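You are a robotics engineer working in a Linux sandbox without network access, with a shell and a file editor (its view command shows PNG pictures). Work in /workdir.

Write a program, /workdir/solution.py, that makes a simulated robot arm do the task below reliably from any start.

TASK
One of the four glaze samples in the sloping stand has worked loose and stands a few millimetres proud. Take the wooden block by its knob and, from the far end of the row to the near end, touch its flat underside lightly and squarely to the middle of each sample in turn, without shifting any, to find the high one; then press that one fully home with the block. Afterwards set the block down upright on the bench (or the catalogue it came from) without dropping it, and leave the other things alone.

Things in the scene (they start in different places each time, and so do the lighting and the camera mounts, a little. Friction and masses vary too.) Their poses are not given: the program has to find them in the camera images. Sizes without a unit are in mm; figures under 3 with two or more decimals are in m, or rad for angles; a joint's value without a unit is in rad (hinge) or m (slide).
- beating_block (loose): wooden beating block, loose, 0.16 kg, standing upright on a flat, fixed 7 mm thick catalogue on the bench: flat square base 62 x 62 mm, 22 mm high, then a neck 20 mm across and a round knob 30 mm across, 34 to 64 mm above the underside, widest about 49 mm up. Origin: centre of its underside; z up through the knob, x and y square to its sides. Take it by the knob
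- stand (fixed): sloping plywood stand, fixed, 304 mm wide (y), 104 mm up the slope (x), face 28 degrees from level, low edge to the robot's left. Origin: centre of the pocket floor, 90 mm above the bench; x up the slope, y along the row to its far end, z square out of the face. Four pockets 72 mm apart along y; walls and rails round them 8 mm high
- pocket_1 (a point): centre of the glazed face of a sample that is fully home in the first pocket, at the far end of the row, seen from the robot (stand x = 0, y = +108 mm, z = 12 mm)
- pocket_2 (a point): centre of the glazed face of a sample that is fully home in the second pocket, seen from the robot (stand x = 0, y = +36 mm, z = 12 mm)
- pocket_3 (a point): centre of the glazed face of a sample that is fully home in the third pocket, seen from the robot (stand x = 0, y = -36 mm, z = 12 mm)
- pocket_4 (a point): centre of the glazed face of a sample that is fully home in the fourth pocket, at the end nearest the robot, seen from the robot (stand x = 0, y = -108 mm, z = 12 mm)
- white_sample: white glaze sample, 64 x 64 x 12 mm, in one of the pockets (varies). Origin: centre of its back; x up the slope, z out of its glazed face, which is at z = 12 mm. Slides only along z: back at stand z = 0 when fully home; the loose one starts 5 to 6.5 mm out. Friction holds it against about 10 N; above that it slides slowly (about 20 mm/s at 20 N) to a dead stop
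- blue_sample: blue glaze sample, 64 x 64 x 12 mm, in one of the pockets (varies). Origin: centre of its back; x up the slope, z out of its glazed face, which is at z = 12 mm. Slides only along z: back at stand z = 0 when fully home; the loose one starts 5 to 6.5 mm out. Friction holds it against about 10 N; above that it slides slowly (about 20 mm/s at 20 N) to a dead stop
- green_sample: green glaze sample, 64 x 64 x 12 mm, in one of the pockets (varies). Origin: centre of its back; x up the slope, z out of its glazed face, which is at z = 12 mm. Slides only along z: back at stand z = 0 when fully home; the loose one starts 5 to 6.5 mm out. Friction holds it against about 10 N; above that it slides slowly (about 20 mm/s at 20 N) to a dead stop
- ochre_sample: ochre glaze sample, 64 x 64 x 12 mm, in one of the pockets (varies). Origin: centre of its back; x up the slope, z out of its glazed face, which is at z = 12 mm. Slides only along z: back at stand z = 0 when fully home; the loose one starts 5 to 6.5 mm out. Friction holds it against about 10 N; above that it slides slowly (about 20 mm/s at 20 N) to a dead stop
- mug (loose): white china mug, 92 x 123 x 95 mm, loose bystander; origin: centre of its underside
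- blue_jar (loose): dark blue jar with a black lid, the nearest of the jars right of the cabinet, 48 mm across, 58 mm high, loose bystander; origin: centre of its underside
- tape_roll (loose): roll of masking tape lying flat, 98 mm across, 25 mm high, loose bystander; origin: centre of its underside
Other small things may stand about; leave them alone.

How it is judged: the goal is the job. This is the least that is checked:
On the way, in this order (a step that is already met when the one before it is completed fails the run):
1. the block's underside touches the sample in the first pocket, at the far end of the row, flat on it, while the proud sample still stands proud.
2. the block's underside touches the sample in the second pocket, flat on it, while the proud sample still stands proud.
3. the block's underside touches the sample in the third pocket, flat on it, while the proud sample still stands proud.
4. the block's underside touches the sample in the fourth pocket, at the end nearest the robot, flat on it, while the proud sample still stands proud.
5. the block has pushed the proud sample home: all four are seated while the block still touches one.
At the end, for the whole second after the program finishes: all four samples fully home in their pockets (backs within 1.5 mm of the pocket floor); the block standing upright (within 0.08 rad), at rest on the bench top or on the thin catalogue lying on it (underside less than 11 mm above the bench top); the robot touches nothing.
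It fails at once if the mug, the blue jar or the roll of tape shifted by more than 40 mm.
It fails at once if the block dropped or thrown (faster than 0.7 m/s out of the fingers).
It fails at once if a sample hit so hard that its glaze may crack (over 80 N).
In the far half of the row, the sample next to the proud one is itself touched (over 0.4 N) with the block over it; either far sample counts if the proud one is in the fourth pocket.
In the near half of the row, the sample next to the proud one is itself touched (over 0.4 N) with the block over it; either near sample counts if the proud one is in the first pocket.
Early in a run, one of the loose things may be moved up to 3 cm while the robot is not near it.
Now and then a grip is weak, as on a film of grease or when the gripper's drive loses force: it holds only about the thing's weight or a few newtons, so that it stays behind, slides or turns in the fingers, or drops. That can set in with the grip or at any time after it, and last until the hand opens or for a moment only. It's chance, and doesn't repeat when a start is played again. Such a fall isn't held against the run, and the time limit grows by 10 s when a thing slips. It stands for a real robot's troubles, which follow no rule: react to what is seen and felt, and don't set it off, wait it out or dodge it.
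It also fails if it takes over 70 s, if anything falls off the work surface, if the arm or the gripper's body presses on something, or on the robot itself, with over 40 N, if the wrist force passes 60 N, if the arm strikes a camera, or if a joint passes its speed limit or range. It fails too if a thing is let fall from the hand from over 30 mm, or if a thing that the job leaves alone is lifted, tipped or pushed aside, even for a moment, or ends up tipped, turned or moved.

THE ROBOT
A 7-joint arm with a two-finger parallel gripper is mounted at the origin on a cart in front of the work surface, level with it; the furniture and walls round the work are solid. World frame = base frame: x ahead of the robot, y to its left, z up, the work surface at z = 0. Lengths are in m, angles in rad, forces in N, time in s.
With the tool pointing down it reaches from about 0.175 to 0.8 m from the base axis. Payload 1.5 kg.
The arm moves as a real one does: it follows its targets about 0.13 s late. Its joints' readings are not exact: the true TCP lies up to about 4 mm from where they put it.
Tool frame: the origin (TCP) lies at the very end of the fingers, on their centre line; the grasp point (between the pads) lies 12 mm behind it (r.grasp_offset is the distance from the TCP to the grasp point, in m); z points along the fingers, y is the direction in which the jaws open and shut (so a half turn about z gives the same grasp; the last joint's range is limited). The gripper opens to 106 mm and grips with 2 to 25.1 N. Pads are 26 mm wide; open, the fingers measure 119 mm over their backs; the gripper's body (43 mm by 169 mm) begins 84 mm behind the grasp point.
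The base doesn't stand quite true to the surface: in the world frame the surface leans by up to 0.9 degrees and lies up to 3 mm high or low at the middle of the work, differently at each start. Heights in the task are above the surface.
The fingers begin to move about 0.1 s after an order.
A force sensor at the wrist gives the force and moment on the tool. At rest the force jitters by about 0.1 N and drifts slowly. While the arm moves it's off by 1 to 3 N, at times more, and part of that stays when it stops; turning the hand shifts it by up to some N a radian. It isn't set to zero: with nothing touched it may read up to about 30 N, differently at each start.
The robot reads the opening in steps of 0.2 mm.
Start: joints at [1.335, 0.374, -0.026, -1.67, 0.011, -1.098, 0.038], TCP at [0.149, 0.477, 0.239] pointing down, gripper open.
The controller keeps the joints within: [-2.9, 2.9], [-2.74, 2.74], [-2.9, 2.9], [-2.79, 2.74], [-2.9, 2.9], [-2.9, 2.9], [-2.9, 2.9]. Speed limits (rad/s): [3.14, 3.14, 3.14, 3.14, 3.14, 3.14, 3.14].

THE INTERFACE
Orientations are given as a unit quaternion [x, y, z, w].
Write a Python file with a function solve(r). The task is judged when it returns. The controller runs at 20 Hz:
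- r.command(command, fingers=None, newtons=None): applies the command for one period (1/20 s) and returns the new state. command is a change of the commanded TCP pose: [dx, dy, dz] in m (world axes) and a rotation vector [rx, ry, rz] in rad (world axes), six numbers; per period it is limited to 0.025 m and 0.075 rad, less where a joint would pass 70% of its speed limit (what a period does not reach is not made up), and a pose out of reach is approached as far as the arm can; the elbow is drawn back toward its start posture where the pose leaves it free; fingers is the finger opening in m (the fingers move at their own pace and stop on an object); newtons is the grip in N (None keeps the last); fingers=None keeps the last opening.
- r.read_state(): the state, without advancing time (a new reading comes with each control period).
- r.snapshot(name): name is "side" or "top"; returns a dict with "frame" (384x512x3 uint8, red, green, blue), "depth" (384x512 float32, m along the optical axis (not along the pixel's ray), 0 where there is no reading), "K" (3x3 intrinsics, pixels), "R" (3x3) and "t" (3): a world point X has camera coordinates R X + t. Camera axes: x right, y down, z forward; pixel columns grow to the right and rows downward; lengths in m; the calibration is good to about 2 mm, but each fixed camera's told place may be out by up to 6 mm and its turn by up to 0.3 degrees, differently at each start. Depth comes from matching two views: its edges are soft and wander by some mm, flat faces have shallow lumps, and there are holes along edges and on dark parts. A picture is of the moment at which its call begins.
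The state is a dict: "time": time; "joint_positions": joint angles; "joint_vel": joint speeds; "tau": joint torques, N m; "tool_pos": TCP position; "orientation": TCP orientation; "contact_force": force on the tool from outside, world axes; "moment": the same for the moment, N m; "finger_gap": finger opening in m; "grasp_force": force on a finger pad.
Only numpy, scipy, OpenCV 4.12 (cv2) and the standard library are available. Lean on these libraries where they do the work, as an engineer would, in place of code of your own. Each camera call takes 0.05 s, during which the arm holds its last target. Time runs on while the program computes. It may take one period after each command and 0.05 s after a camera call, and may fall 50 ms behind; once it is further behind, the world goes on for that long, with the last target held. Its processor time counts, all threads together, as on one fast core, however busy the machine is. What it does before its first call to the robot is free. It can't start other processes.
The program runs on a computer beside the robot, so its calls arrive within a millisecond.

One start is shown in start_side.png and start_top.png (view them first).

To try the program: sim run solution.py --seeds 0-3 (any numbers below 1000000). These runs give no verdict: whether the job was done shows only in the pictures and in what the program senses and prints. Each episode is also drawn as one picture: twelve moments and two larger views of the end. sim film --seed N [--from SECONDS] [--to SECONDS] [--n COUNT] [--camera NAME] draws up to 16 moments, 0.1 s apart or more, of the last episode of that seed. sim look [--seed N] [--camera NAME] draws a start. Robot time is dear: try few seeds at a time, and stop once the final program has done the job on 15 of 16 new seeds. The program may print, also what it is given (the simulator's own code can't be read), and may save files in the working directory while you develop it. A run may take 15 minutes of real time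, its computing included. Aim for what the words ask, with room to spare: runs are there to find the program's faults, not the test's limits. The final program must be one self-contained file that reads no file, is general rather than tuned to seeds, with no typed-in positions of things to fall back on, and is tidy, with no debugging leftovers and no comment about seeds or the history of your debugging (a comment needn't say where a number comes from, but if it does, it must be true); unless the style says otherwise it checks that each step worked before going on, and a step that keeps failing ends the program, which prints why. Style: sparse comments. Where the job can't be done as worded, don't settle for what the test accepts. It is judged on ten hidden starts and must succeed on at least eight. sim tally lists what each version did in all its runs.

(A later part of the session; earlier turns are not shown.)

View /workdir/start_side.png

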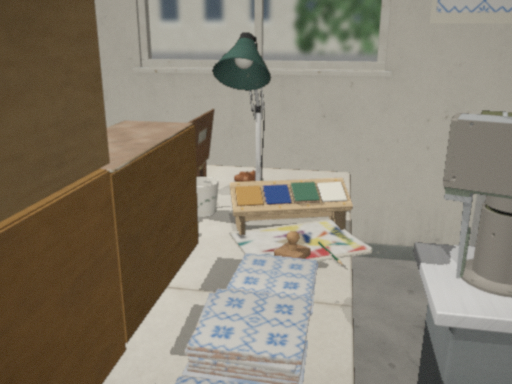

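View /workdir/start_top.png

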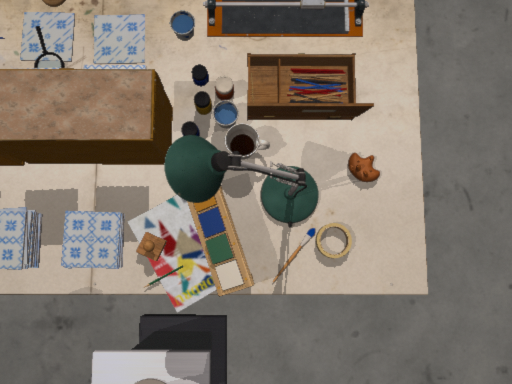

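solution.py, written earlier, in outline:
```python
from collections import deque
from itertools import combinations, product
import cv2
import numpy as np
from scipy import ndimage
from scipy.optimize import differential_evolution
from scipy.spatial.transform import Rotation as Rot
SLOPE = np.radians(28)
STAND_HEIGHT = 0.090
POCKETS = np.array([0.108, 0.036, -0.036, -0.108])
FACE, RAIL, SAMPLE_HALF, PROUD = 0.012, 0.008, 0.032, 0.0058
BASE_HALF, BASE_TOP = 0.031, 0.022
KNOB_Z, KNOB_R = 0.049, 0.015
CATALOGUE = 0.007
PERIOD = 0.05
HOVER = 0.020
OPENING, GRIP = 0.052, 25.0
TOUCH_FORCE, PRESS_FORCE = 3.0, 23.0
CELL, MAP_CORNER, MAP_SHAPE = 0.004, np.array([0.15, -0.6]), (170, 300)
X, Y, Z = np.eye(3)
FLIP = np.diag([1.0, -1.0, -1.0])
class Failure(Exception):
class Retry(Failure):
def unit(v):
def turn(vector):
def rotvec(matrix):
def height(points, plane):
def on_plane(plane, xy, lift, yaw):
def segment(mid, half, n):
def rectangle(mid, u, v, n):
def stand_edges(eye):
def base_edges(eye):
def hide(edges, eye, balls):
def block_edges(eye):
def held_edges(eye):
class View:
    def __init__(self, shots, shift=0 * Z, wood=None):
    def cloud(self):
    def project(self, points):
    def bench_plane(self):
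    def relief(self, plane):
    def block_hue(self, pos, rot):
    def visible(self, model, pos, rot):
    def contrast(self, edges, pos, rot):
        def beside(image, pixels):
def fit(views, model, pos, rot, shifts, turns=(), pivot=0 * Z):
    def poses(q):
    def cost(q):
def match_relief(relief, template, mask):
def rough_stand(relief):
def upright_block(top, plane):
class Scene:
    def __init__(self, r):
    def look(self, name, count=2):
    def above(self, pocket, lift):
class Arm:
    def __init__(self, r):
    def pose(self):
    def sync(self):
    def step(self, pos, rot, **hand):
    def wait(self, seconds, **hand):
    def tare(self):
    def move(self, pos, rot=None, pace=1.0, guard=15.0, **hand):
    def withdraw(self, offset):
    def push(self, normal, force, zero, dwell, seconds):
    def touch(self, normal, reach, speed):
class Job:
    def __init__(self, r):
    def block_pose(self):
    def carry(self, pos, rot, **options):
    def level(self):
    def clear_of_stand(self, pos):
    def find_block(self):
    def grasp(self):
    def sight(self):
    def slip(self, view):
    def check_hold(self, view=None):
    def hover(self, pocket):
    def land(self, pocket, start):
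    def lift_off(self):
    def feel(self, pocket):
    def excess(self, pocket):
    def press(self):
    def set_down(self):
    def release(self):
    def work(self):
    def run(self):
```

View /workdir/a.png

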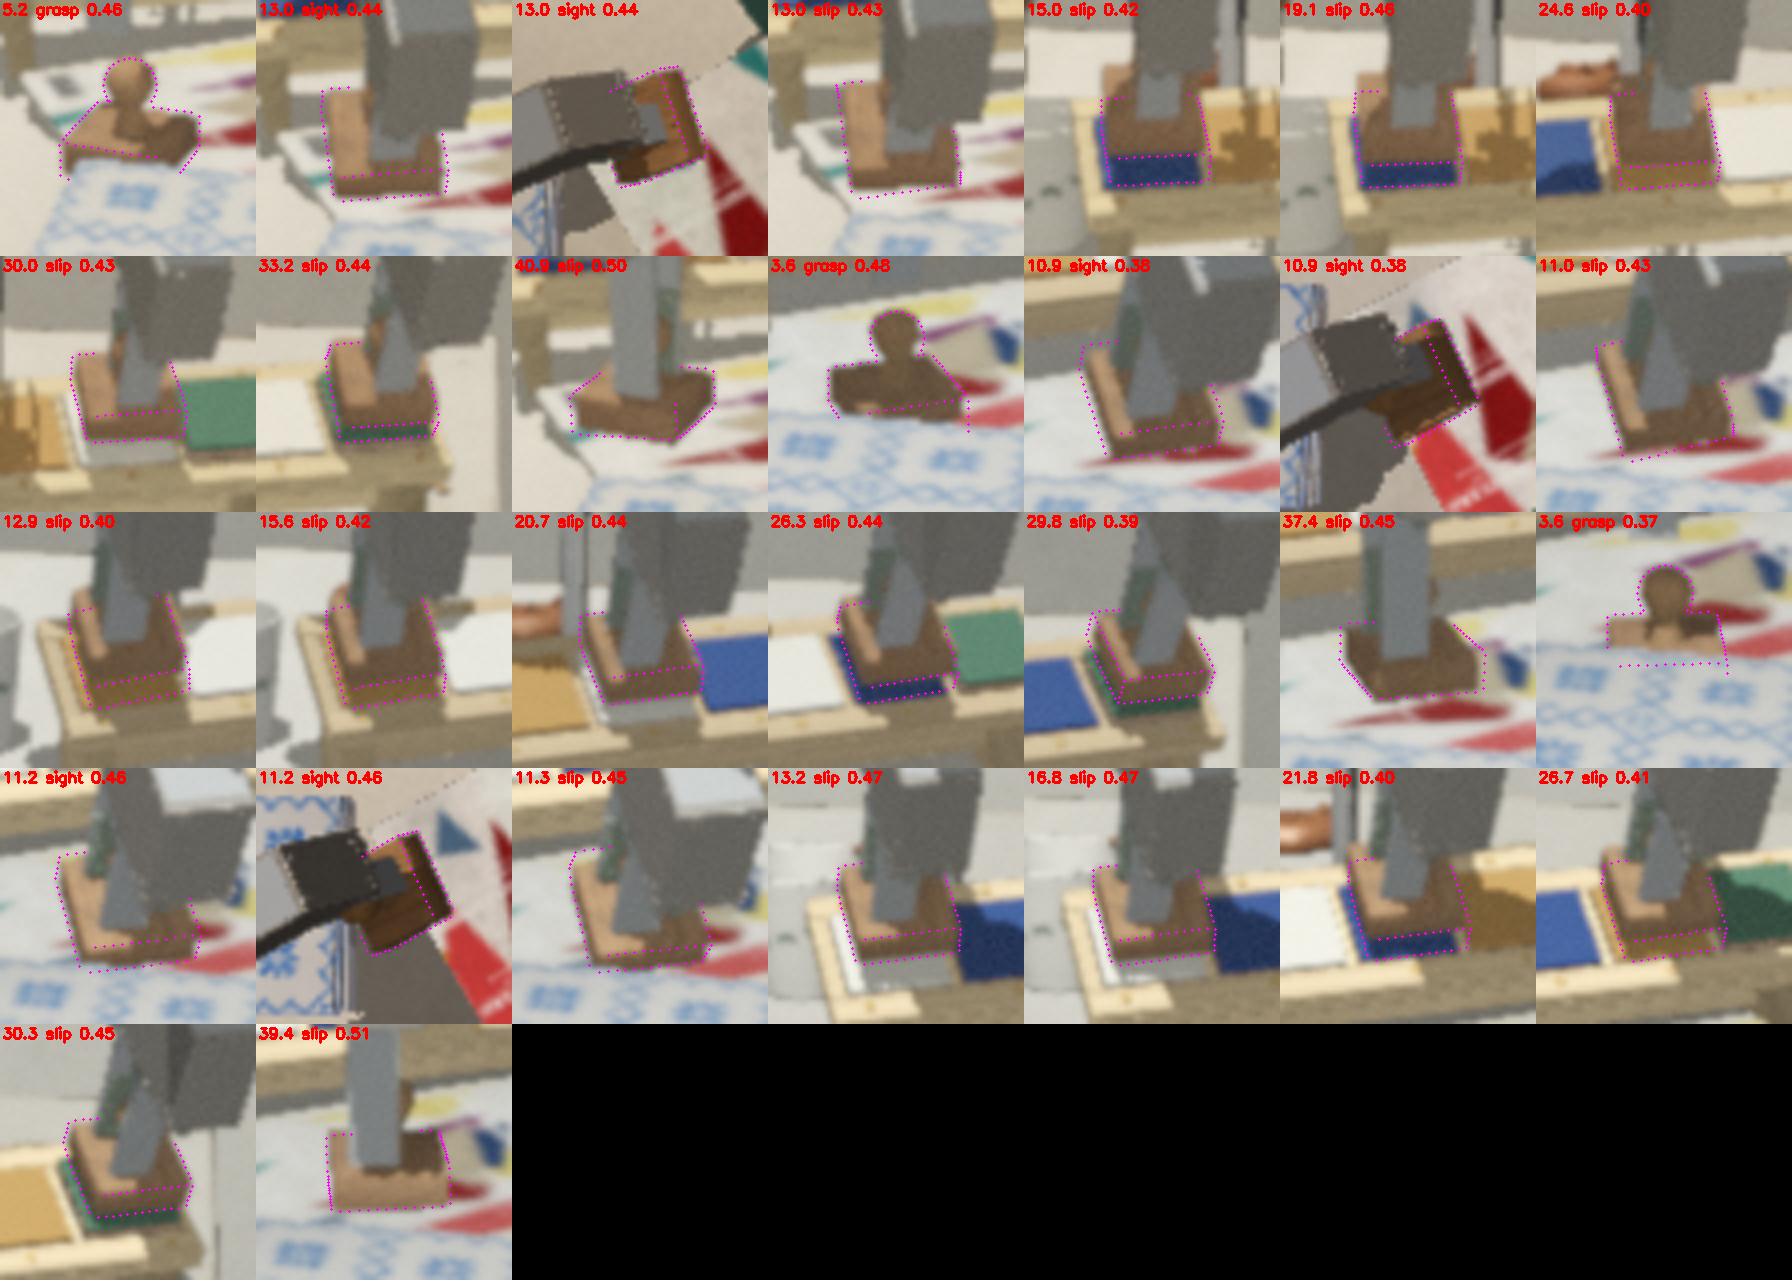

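```bash
cd /workdir; cat > z.py <<'E'
import sys,pickle,glob
from solution import *
np.set_printoptions(precision=1,suppress=True,linewidth=200)
rows=[]
for fn in sorted(glob.glob('d/r*.pkl')):
  D=pickle.load(open(fn,'rb'));ims=[]
  t,who,va,m,p,R,(p2,R2,s)=[f for f in D['F'] if f[1]=='sight'][0]
  print([a[0]*1e3 for _,a in va],[a[1]*100 for _,a in va])
  for l in D['L']:
    if t-1.2<l['time']<t: print('%.2f'%l['time'],l['tool_pos']*1e3,np.degrees(rotvec(Rot.from_quat(l['orientation']).as_matrix()@FLIP))) if fn.endswith('27.pkl') else 0
  for sh,a in va:
        v=View(sh,*a);c=np.round(v.project(p2+.012*R2[:,2])).astype(int)-25;k=7
        im=cv2.resize(sh[0]['frame'][c[1]:c[1]+50,c[0]:c[0]+50,::-1],None,fx=k,fy=k,interpolation=cv2.INTER_CUBIC)
        w=cv2.resize(v.wooden[c[1]:c[1]+50,c[0]:c[0]+50],None,fx=k,fy=k);w=np.dstack([w*255]*3).astype('u1')
        for u in v.project(v.visible(held_edges,p,R)[:,:3]@R.T+p): cv2.circle(im,tuple(int(x) for x in (u-c+.5)*k),1,(0,255,0),-1)
        for u in v.project(v.visible(held_edges,p,R)[:,:3]@R.T+p2): cv2.circle(im,tuple(int(x) for x in (u-c+.5)*k),1,(255,0,255),-1)
        ims+=[im,w]
  f=[f for f in D['F'] if f[1]=='upright_block' and f[0]>2][0]
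  ims.append(cv2.resize(f[2][0][0][0]['frame'][170:310,60:200,::-1],(350,350)))
  rows.append(np.hstack(ims))
cv2.imwrite('a.png',np.vstack(rows))
E
python3 z.py
```

View /workdir/a.png

View /workdir/pics/film_10_1.png

```text
[array([-0.9,  0.9, -3.7]), array([ 0.9, -0.9,  3.7])] [array([-21.7, -28.5], dtype=float32), array([-36.6, -52.6], dtype=float32)]
11.82 [509.4   7.8  61.1] [-4.4 -0.1 -6.3]
11.87 [509.    8.7  61.7] [-6.1 -0.4 -4.6]
11.92 [508.8   9.7  62.5] [-7.9 -0.7 -2.6]
11.97 [508.6  10.8  63.4] [-9.9 -1.  -0.4]
12.02 [508.3  12.1  64.2] [-11.9  -1.4   1.8]
12.07 [508.   13.4  65. ] [-14.   -1.7   4.1]
12.12 [507.7  14.6  65.9] [-16.1  -2.1   6.4]
12.17 [507.4  15.8  66.7] [-18.2  -2.5   8.7]
12.22 [507.2  17.   67.5] [-20.1  -2.8  10.8]
12.27 [506.9  18.2  68.2] [-21.9  -3.1  12.8]
12.32 [506.6  19.2  68.8] [-23.5  -3.4  14.6]
12.37 [506.4  20.1  69.2] [-24.8  -3.6  16.1]
12.42 [506.2  21.   69.6] [-25.9  -3.8  17.3]
12.47 [506.   21.6  69.8] [-26.6  -3.9  18.1]
12.52 [506.   21.5  70. ] [-27.   -4.   18.6]
12.57 [505.9  20.3  70.5] [-27.3  -4.   18.7]
12.62 [505.8  18.6  71. ] [-27.4  -4.   18.7]
12.67 [505.6  17.5  71.2] [-27.5  -4.   18.6]
12.72 [505.6  17.2  71.2] [-27.6  -4.   18.6]
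12.77 [505.6  17.   71.2] [-27.6  -4.   18.6]
[array([  2.1, -10.1,   1.4]), array([-2.1, 10.1, -1.4])] [array([-19.7, -25.9], dtype=float32), array([-34.3, -46.1], dtype=float32)]
[array([-0.4, -6.3,  4.4]), array([ 0.4,  6.3, -4.4])] [array([-19.6, -26.3], dtype=float32), array([-35.5, -48.1], dtype=float32)]
```

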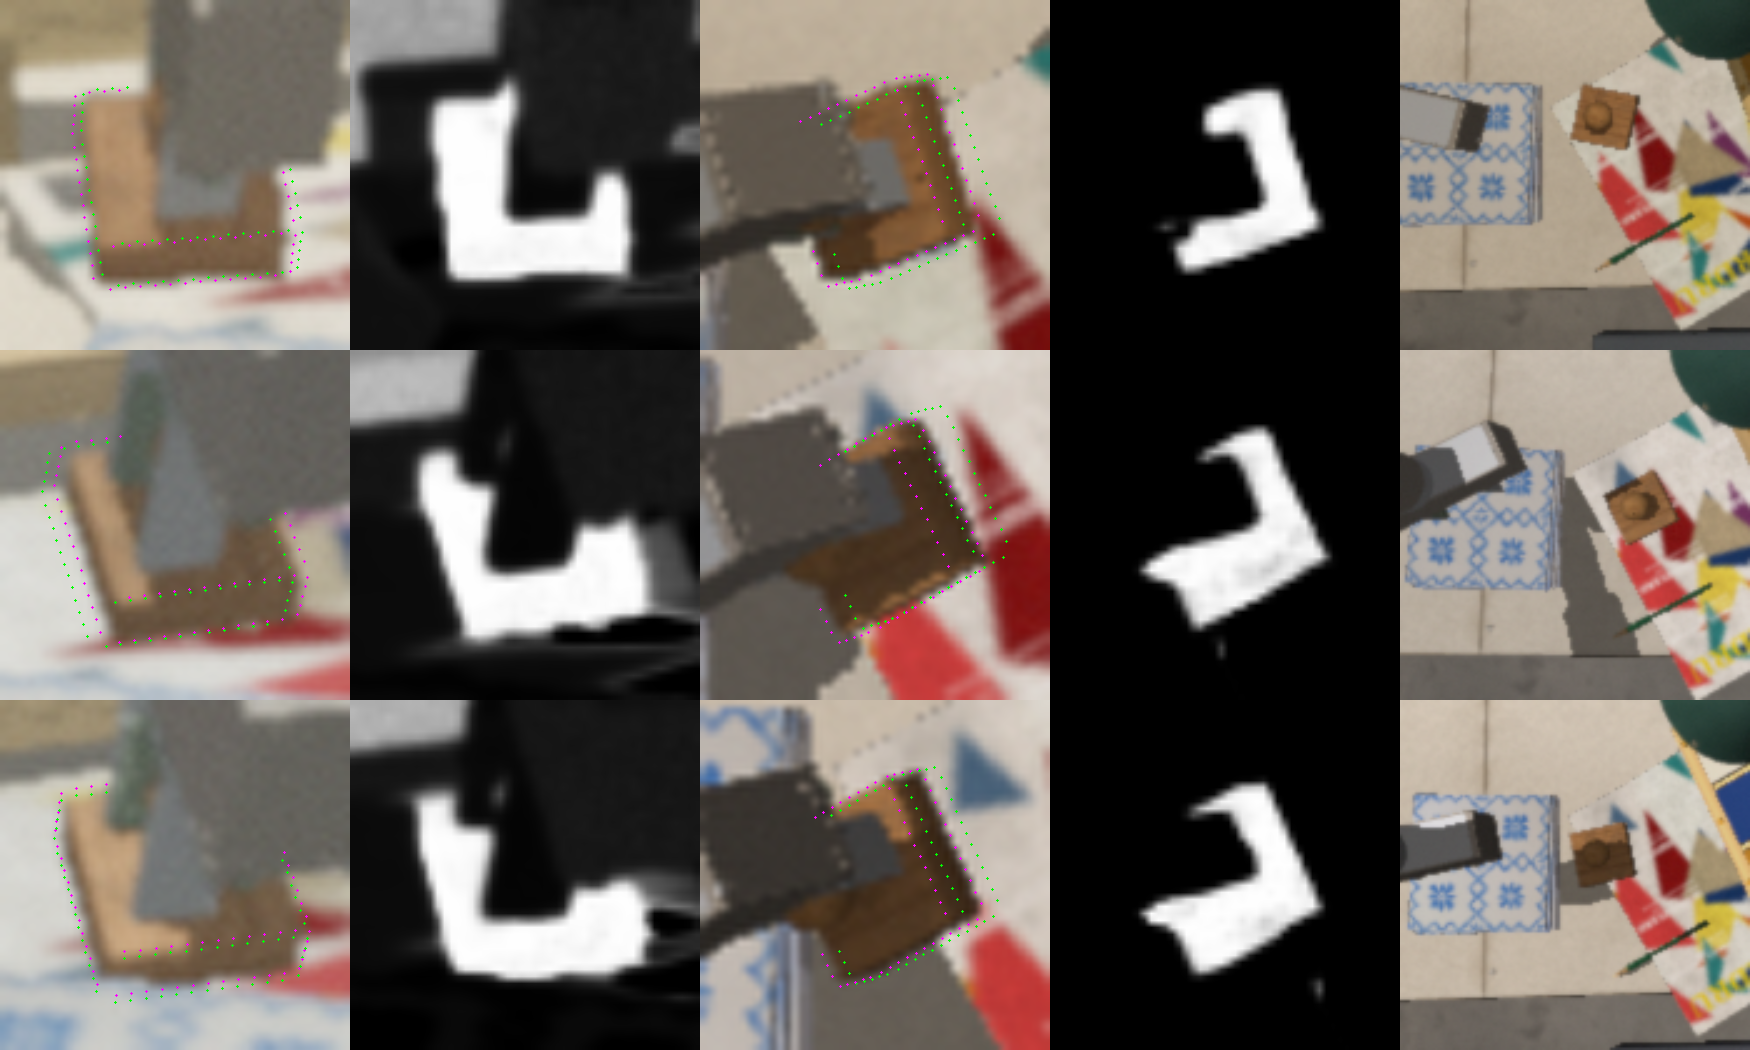

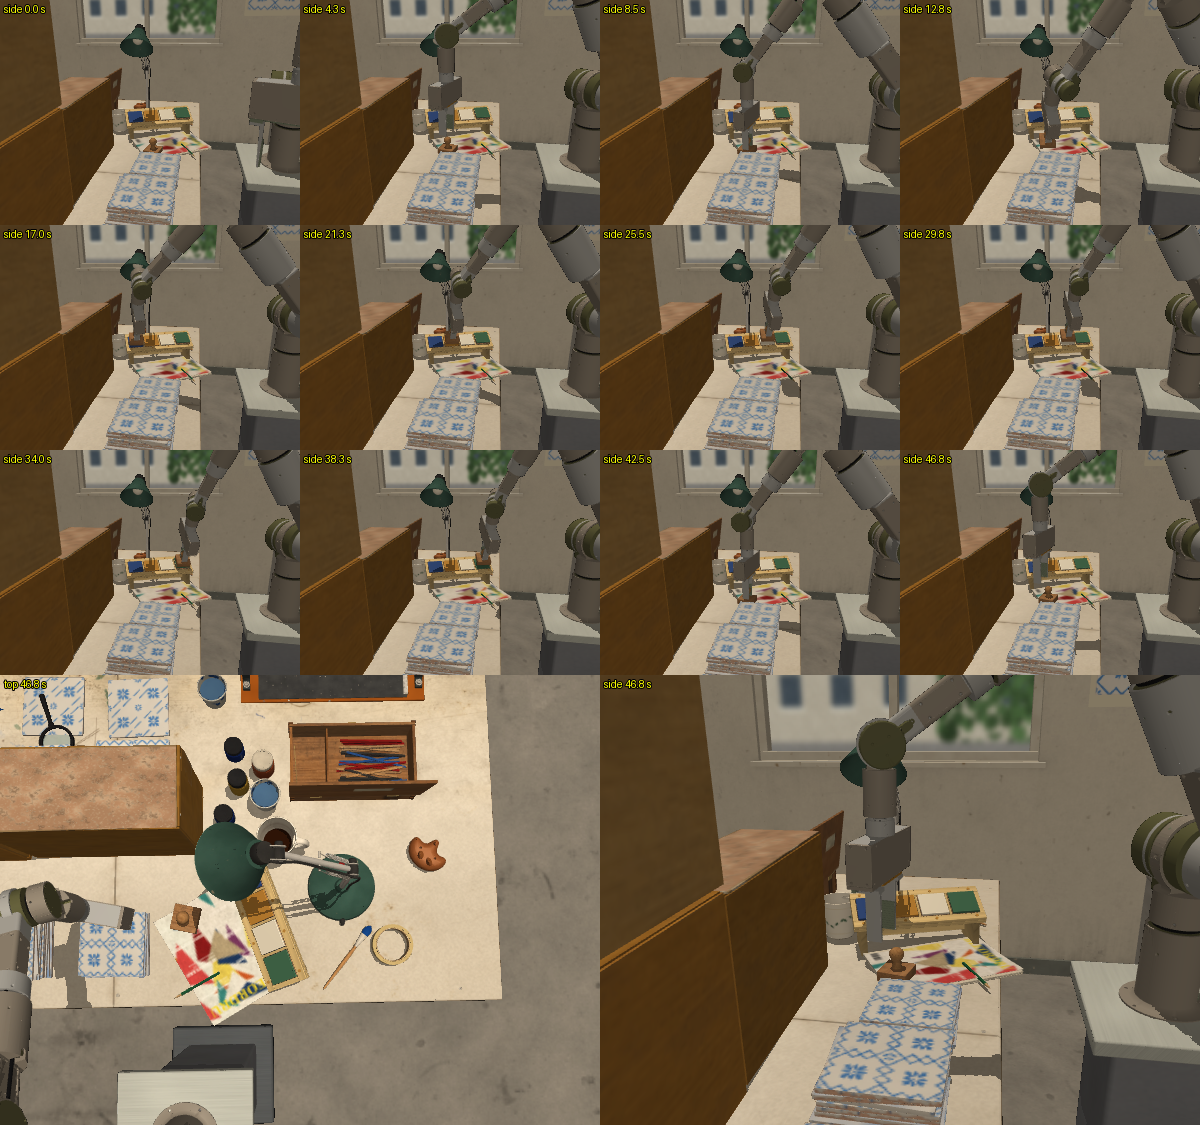

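```bash
cd /workdir; cat > z.py <<'E'
import sys,pickle,glob
from solution import *
def rect(v,sh,p,R,z,hx,hy,lines):
    g=np.dstack(np.meshgrid(np.arange(-hx,hx,.00033),np.arange(-hy,hy,.00033),indexing='ij'))
    P=np.dstack([g,np.full(g.shape[:2],z)])@R.T+p
    im=cv2.remap(np.mean([s['frame'] for s in sh],0).astype('u1')[...,::-1].copy(),v.project(P).astype('f4'),None,cv2.INTER_CUBIC)
    for cy,h in lines: cv2.rectangle(im,(int((hy+cy-h)/.00033),int((hx-h)/.00033)),(int((hy+cy+h)/.00033),int((hx+h)/.00033)),(255,0,255))
    return im
rows=[]
for fn in sorted(glob.glob('d/r*.pkl')):
  F=pickle.load(open(fn,'rb'))['F']
  best=lambda L:max(L,key=lambda f:f[6][2])
  sg=[f for f in F if f[1]=='sight'][0]
  for st,bl,k in((best(F[:3]),best(F[6:9]),1),(best(F[3:6]),[f for f in F if f[1]=='grasp'][0],0)):
    r=[]
    for f,i,z,hy,l in((st,0,.012,.16,[(y,.032) for y in POCKETS]),(bl,0,.022,.05,[(0,.031)]),(sg,k,.022,.05,[(0,.031)])):
        sh,a=f[2][i];r.append(rect(View(sh,*a),sh,*(f[4:6] if f is sg else f[6][:2]),z,.05,hy,l))
    rows.append(np.hstack(r))
cv2.imwrite('a.png',np.vstack(rows))
E
python3 z.py
```

View /workdir/a.png

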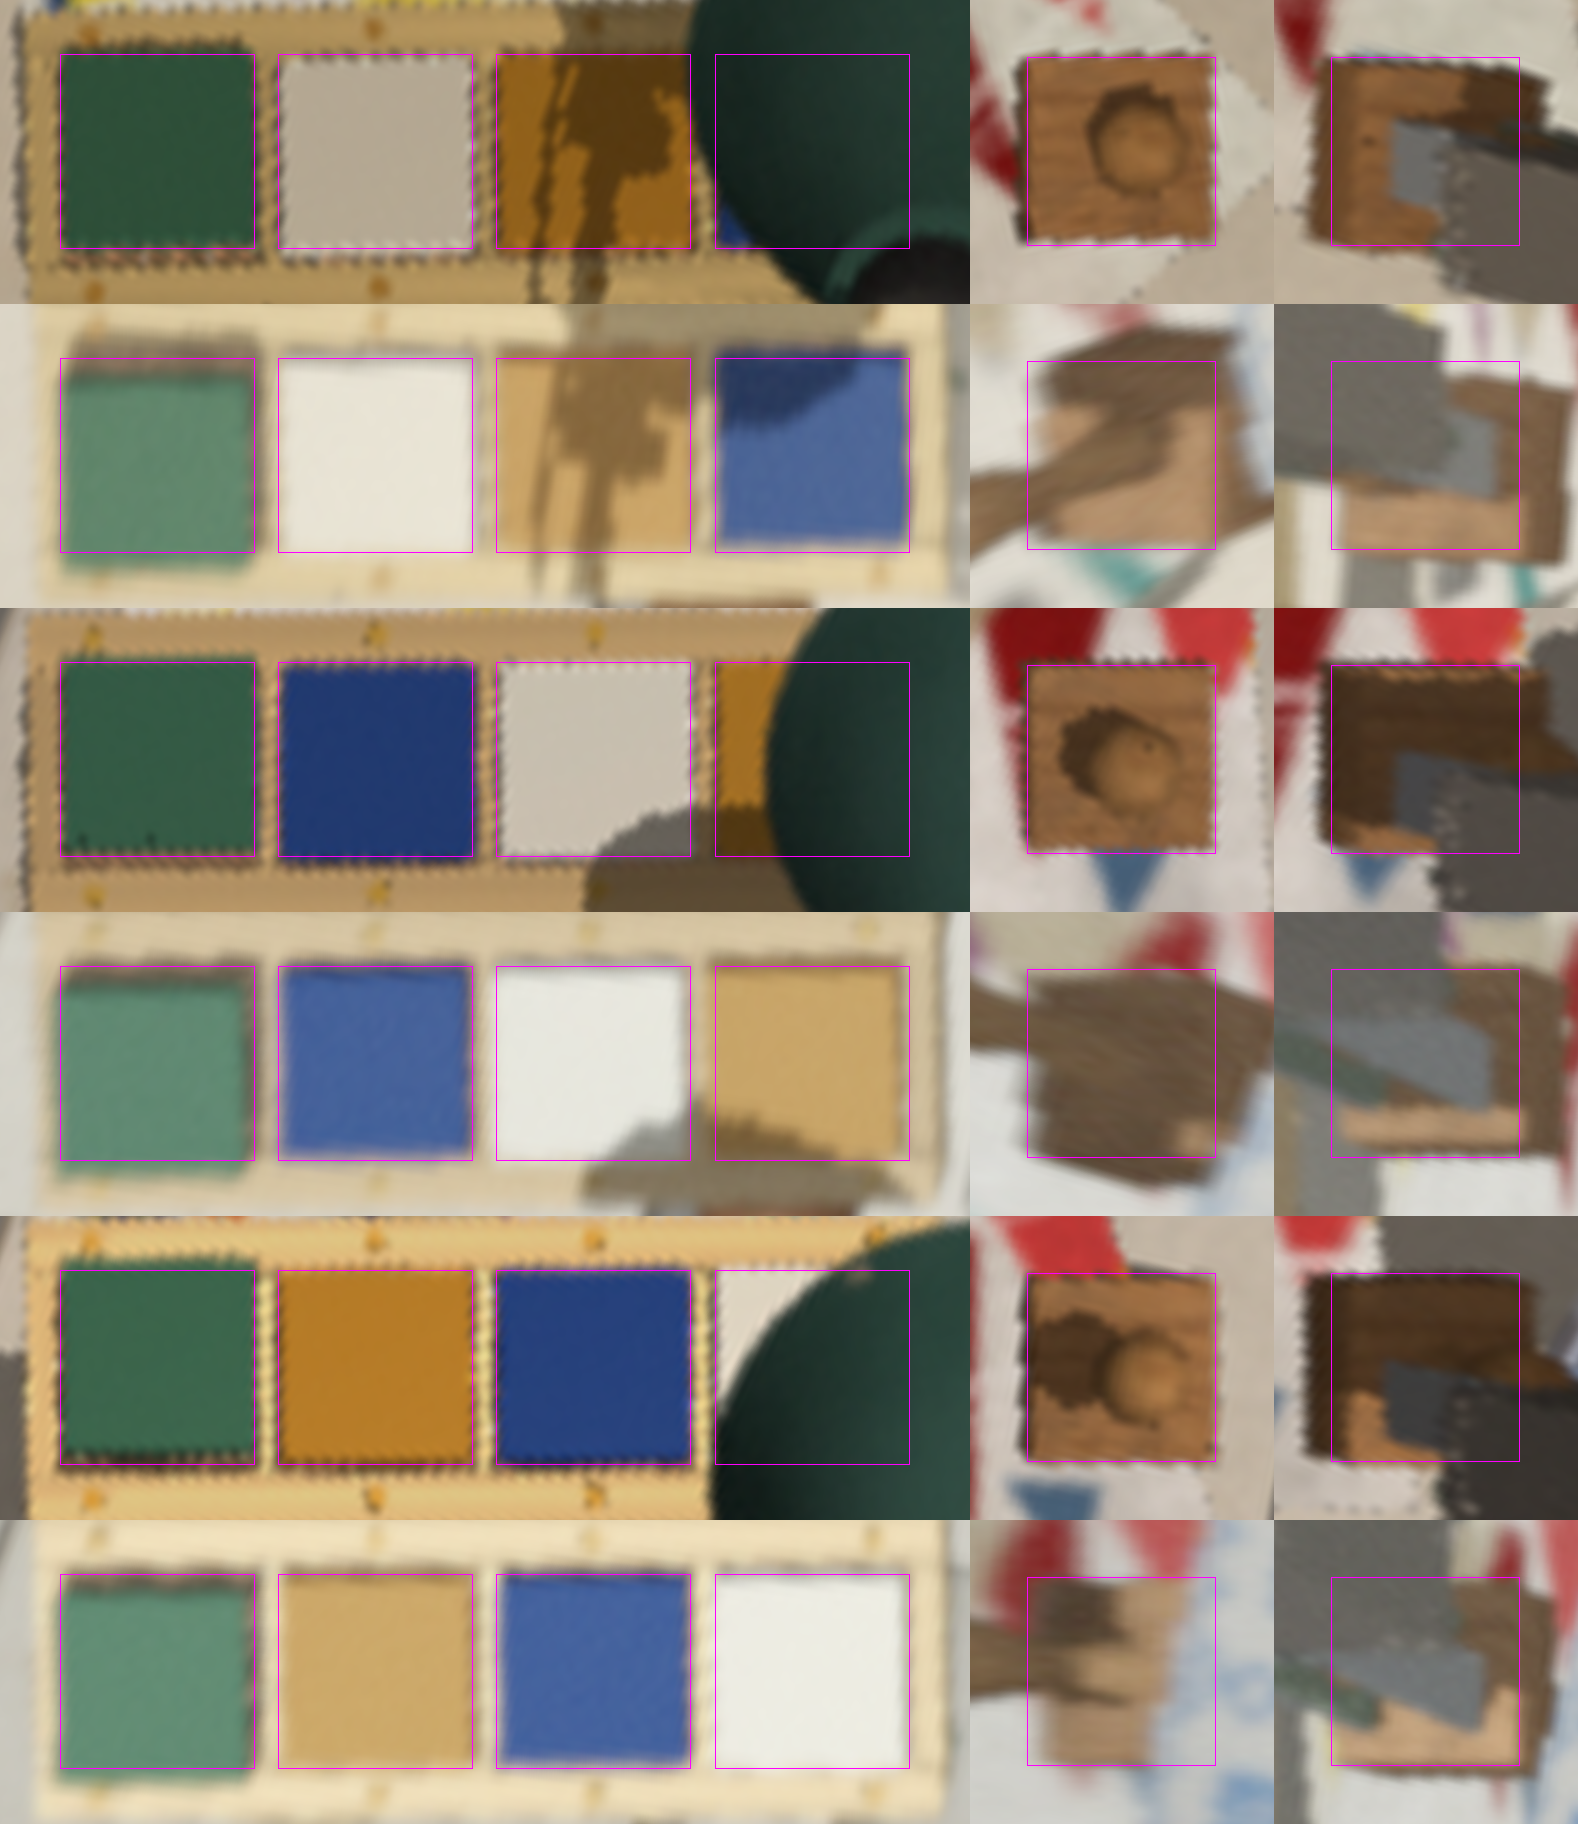

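```bash
cd /workdir; cat > z.py <<'E'
import sys,pickle,glob
from solution import *
np.set_printoptions(precision=1,suppress=True,linewidth=200)
for fn in sorted(glob.glob('d/r*.pkl')):
  D=pickle.load(open(fn,'rb'));L=D['L'];print(fn)
  I=[i for i,l in enumerate(L) if l['tag'].endswith('press/push')]
  J=[i for i,l in enumerate(L) if l['tag'].endswith('press/land/touch')][2:-2]
  f0=np.mean([L[j]['contact_force'] for j in J],0);m0=np.mean([L[j]['moment'] for j in J],0)
  R=Rot.from_quat(L[I[0]]['orientation']).as_matrix()@FLIP
  for i in I[::5]+I[-1:]:
    l=L[i];print('%.2f'%l['time'],(l['tool_pos']-L[I[0]]['tool_pos'])@R*1e3,(l['contact_force']-f0)@R,(l['moment']-m0)@R*1e3,'%.1f'%l['grasp_force'])
  I=[i for i,l in enumerate(L) if 'grasp' in l['tag']]
  J=[i for i in I if L[i]['tag'].endswith('grasp/touch')]
  f0=L[J[2]]['contact_force'];m0=L[J[2]]['moment']
  for i in list(range(J[0]-16,J[0],3))+list(range(J[-1]-2,I[-1]-8,3)):
    l=L[i];print('  g %.2f'%l['time'],l['tool_pos']*1e3,(l['contact_force']-f0),(l['moment']-m0)*1e3,'%.1f %.1f'%(l['grasp_force'],l['finger_gap']*1e3))
E
python3 z.py
```

```text
d/r47520327.pkl
numpy/_core/fromnumeric.py:3860: RuntimeWarning: Mean of empty slice.
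  return _methods._mean(a, axis=axis, dtype=dtype,
numpy/_core/_methods.py:144: RuntimeWarning: invalid value encountered in scalar divide
  ret = ret.dtype.type(ret / rcount)
Traceback (most recent call last):
  File "/workdir/z.py", line 9, in <module>
    R=Rot.from_quat(L[I[0]]['orientation']).as_matrix()@FLIP
                      ~^^^
IndexError: list index out of range
```

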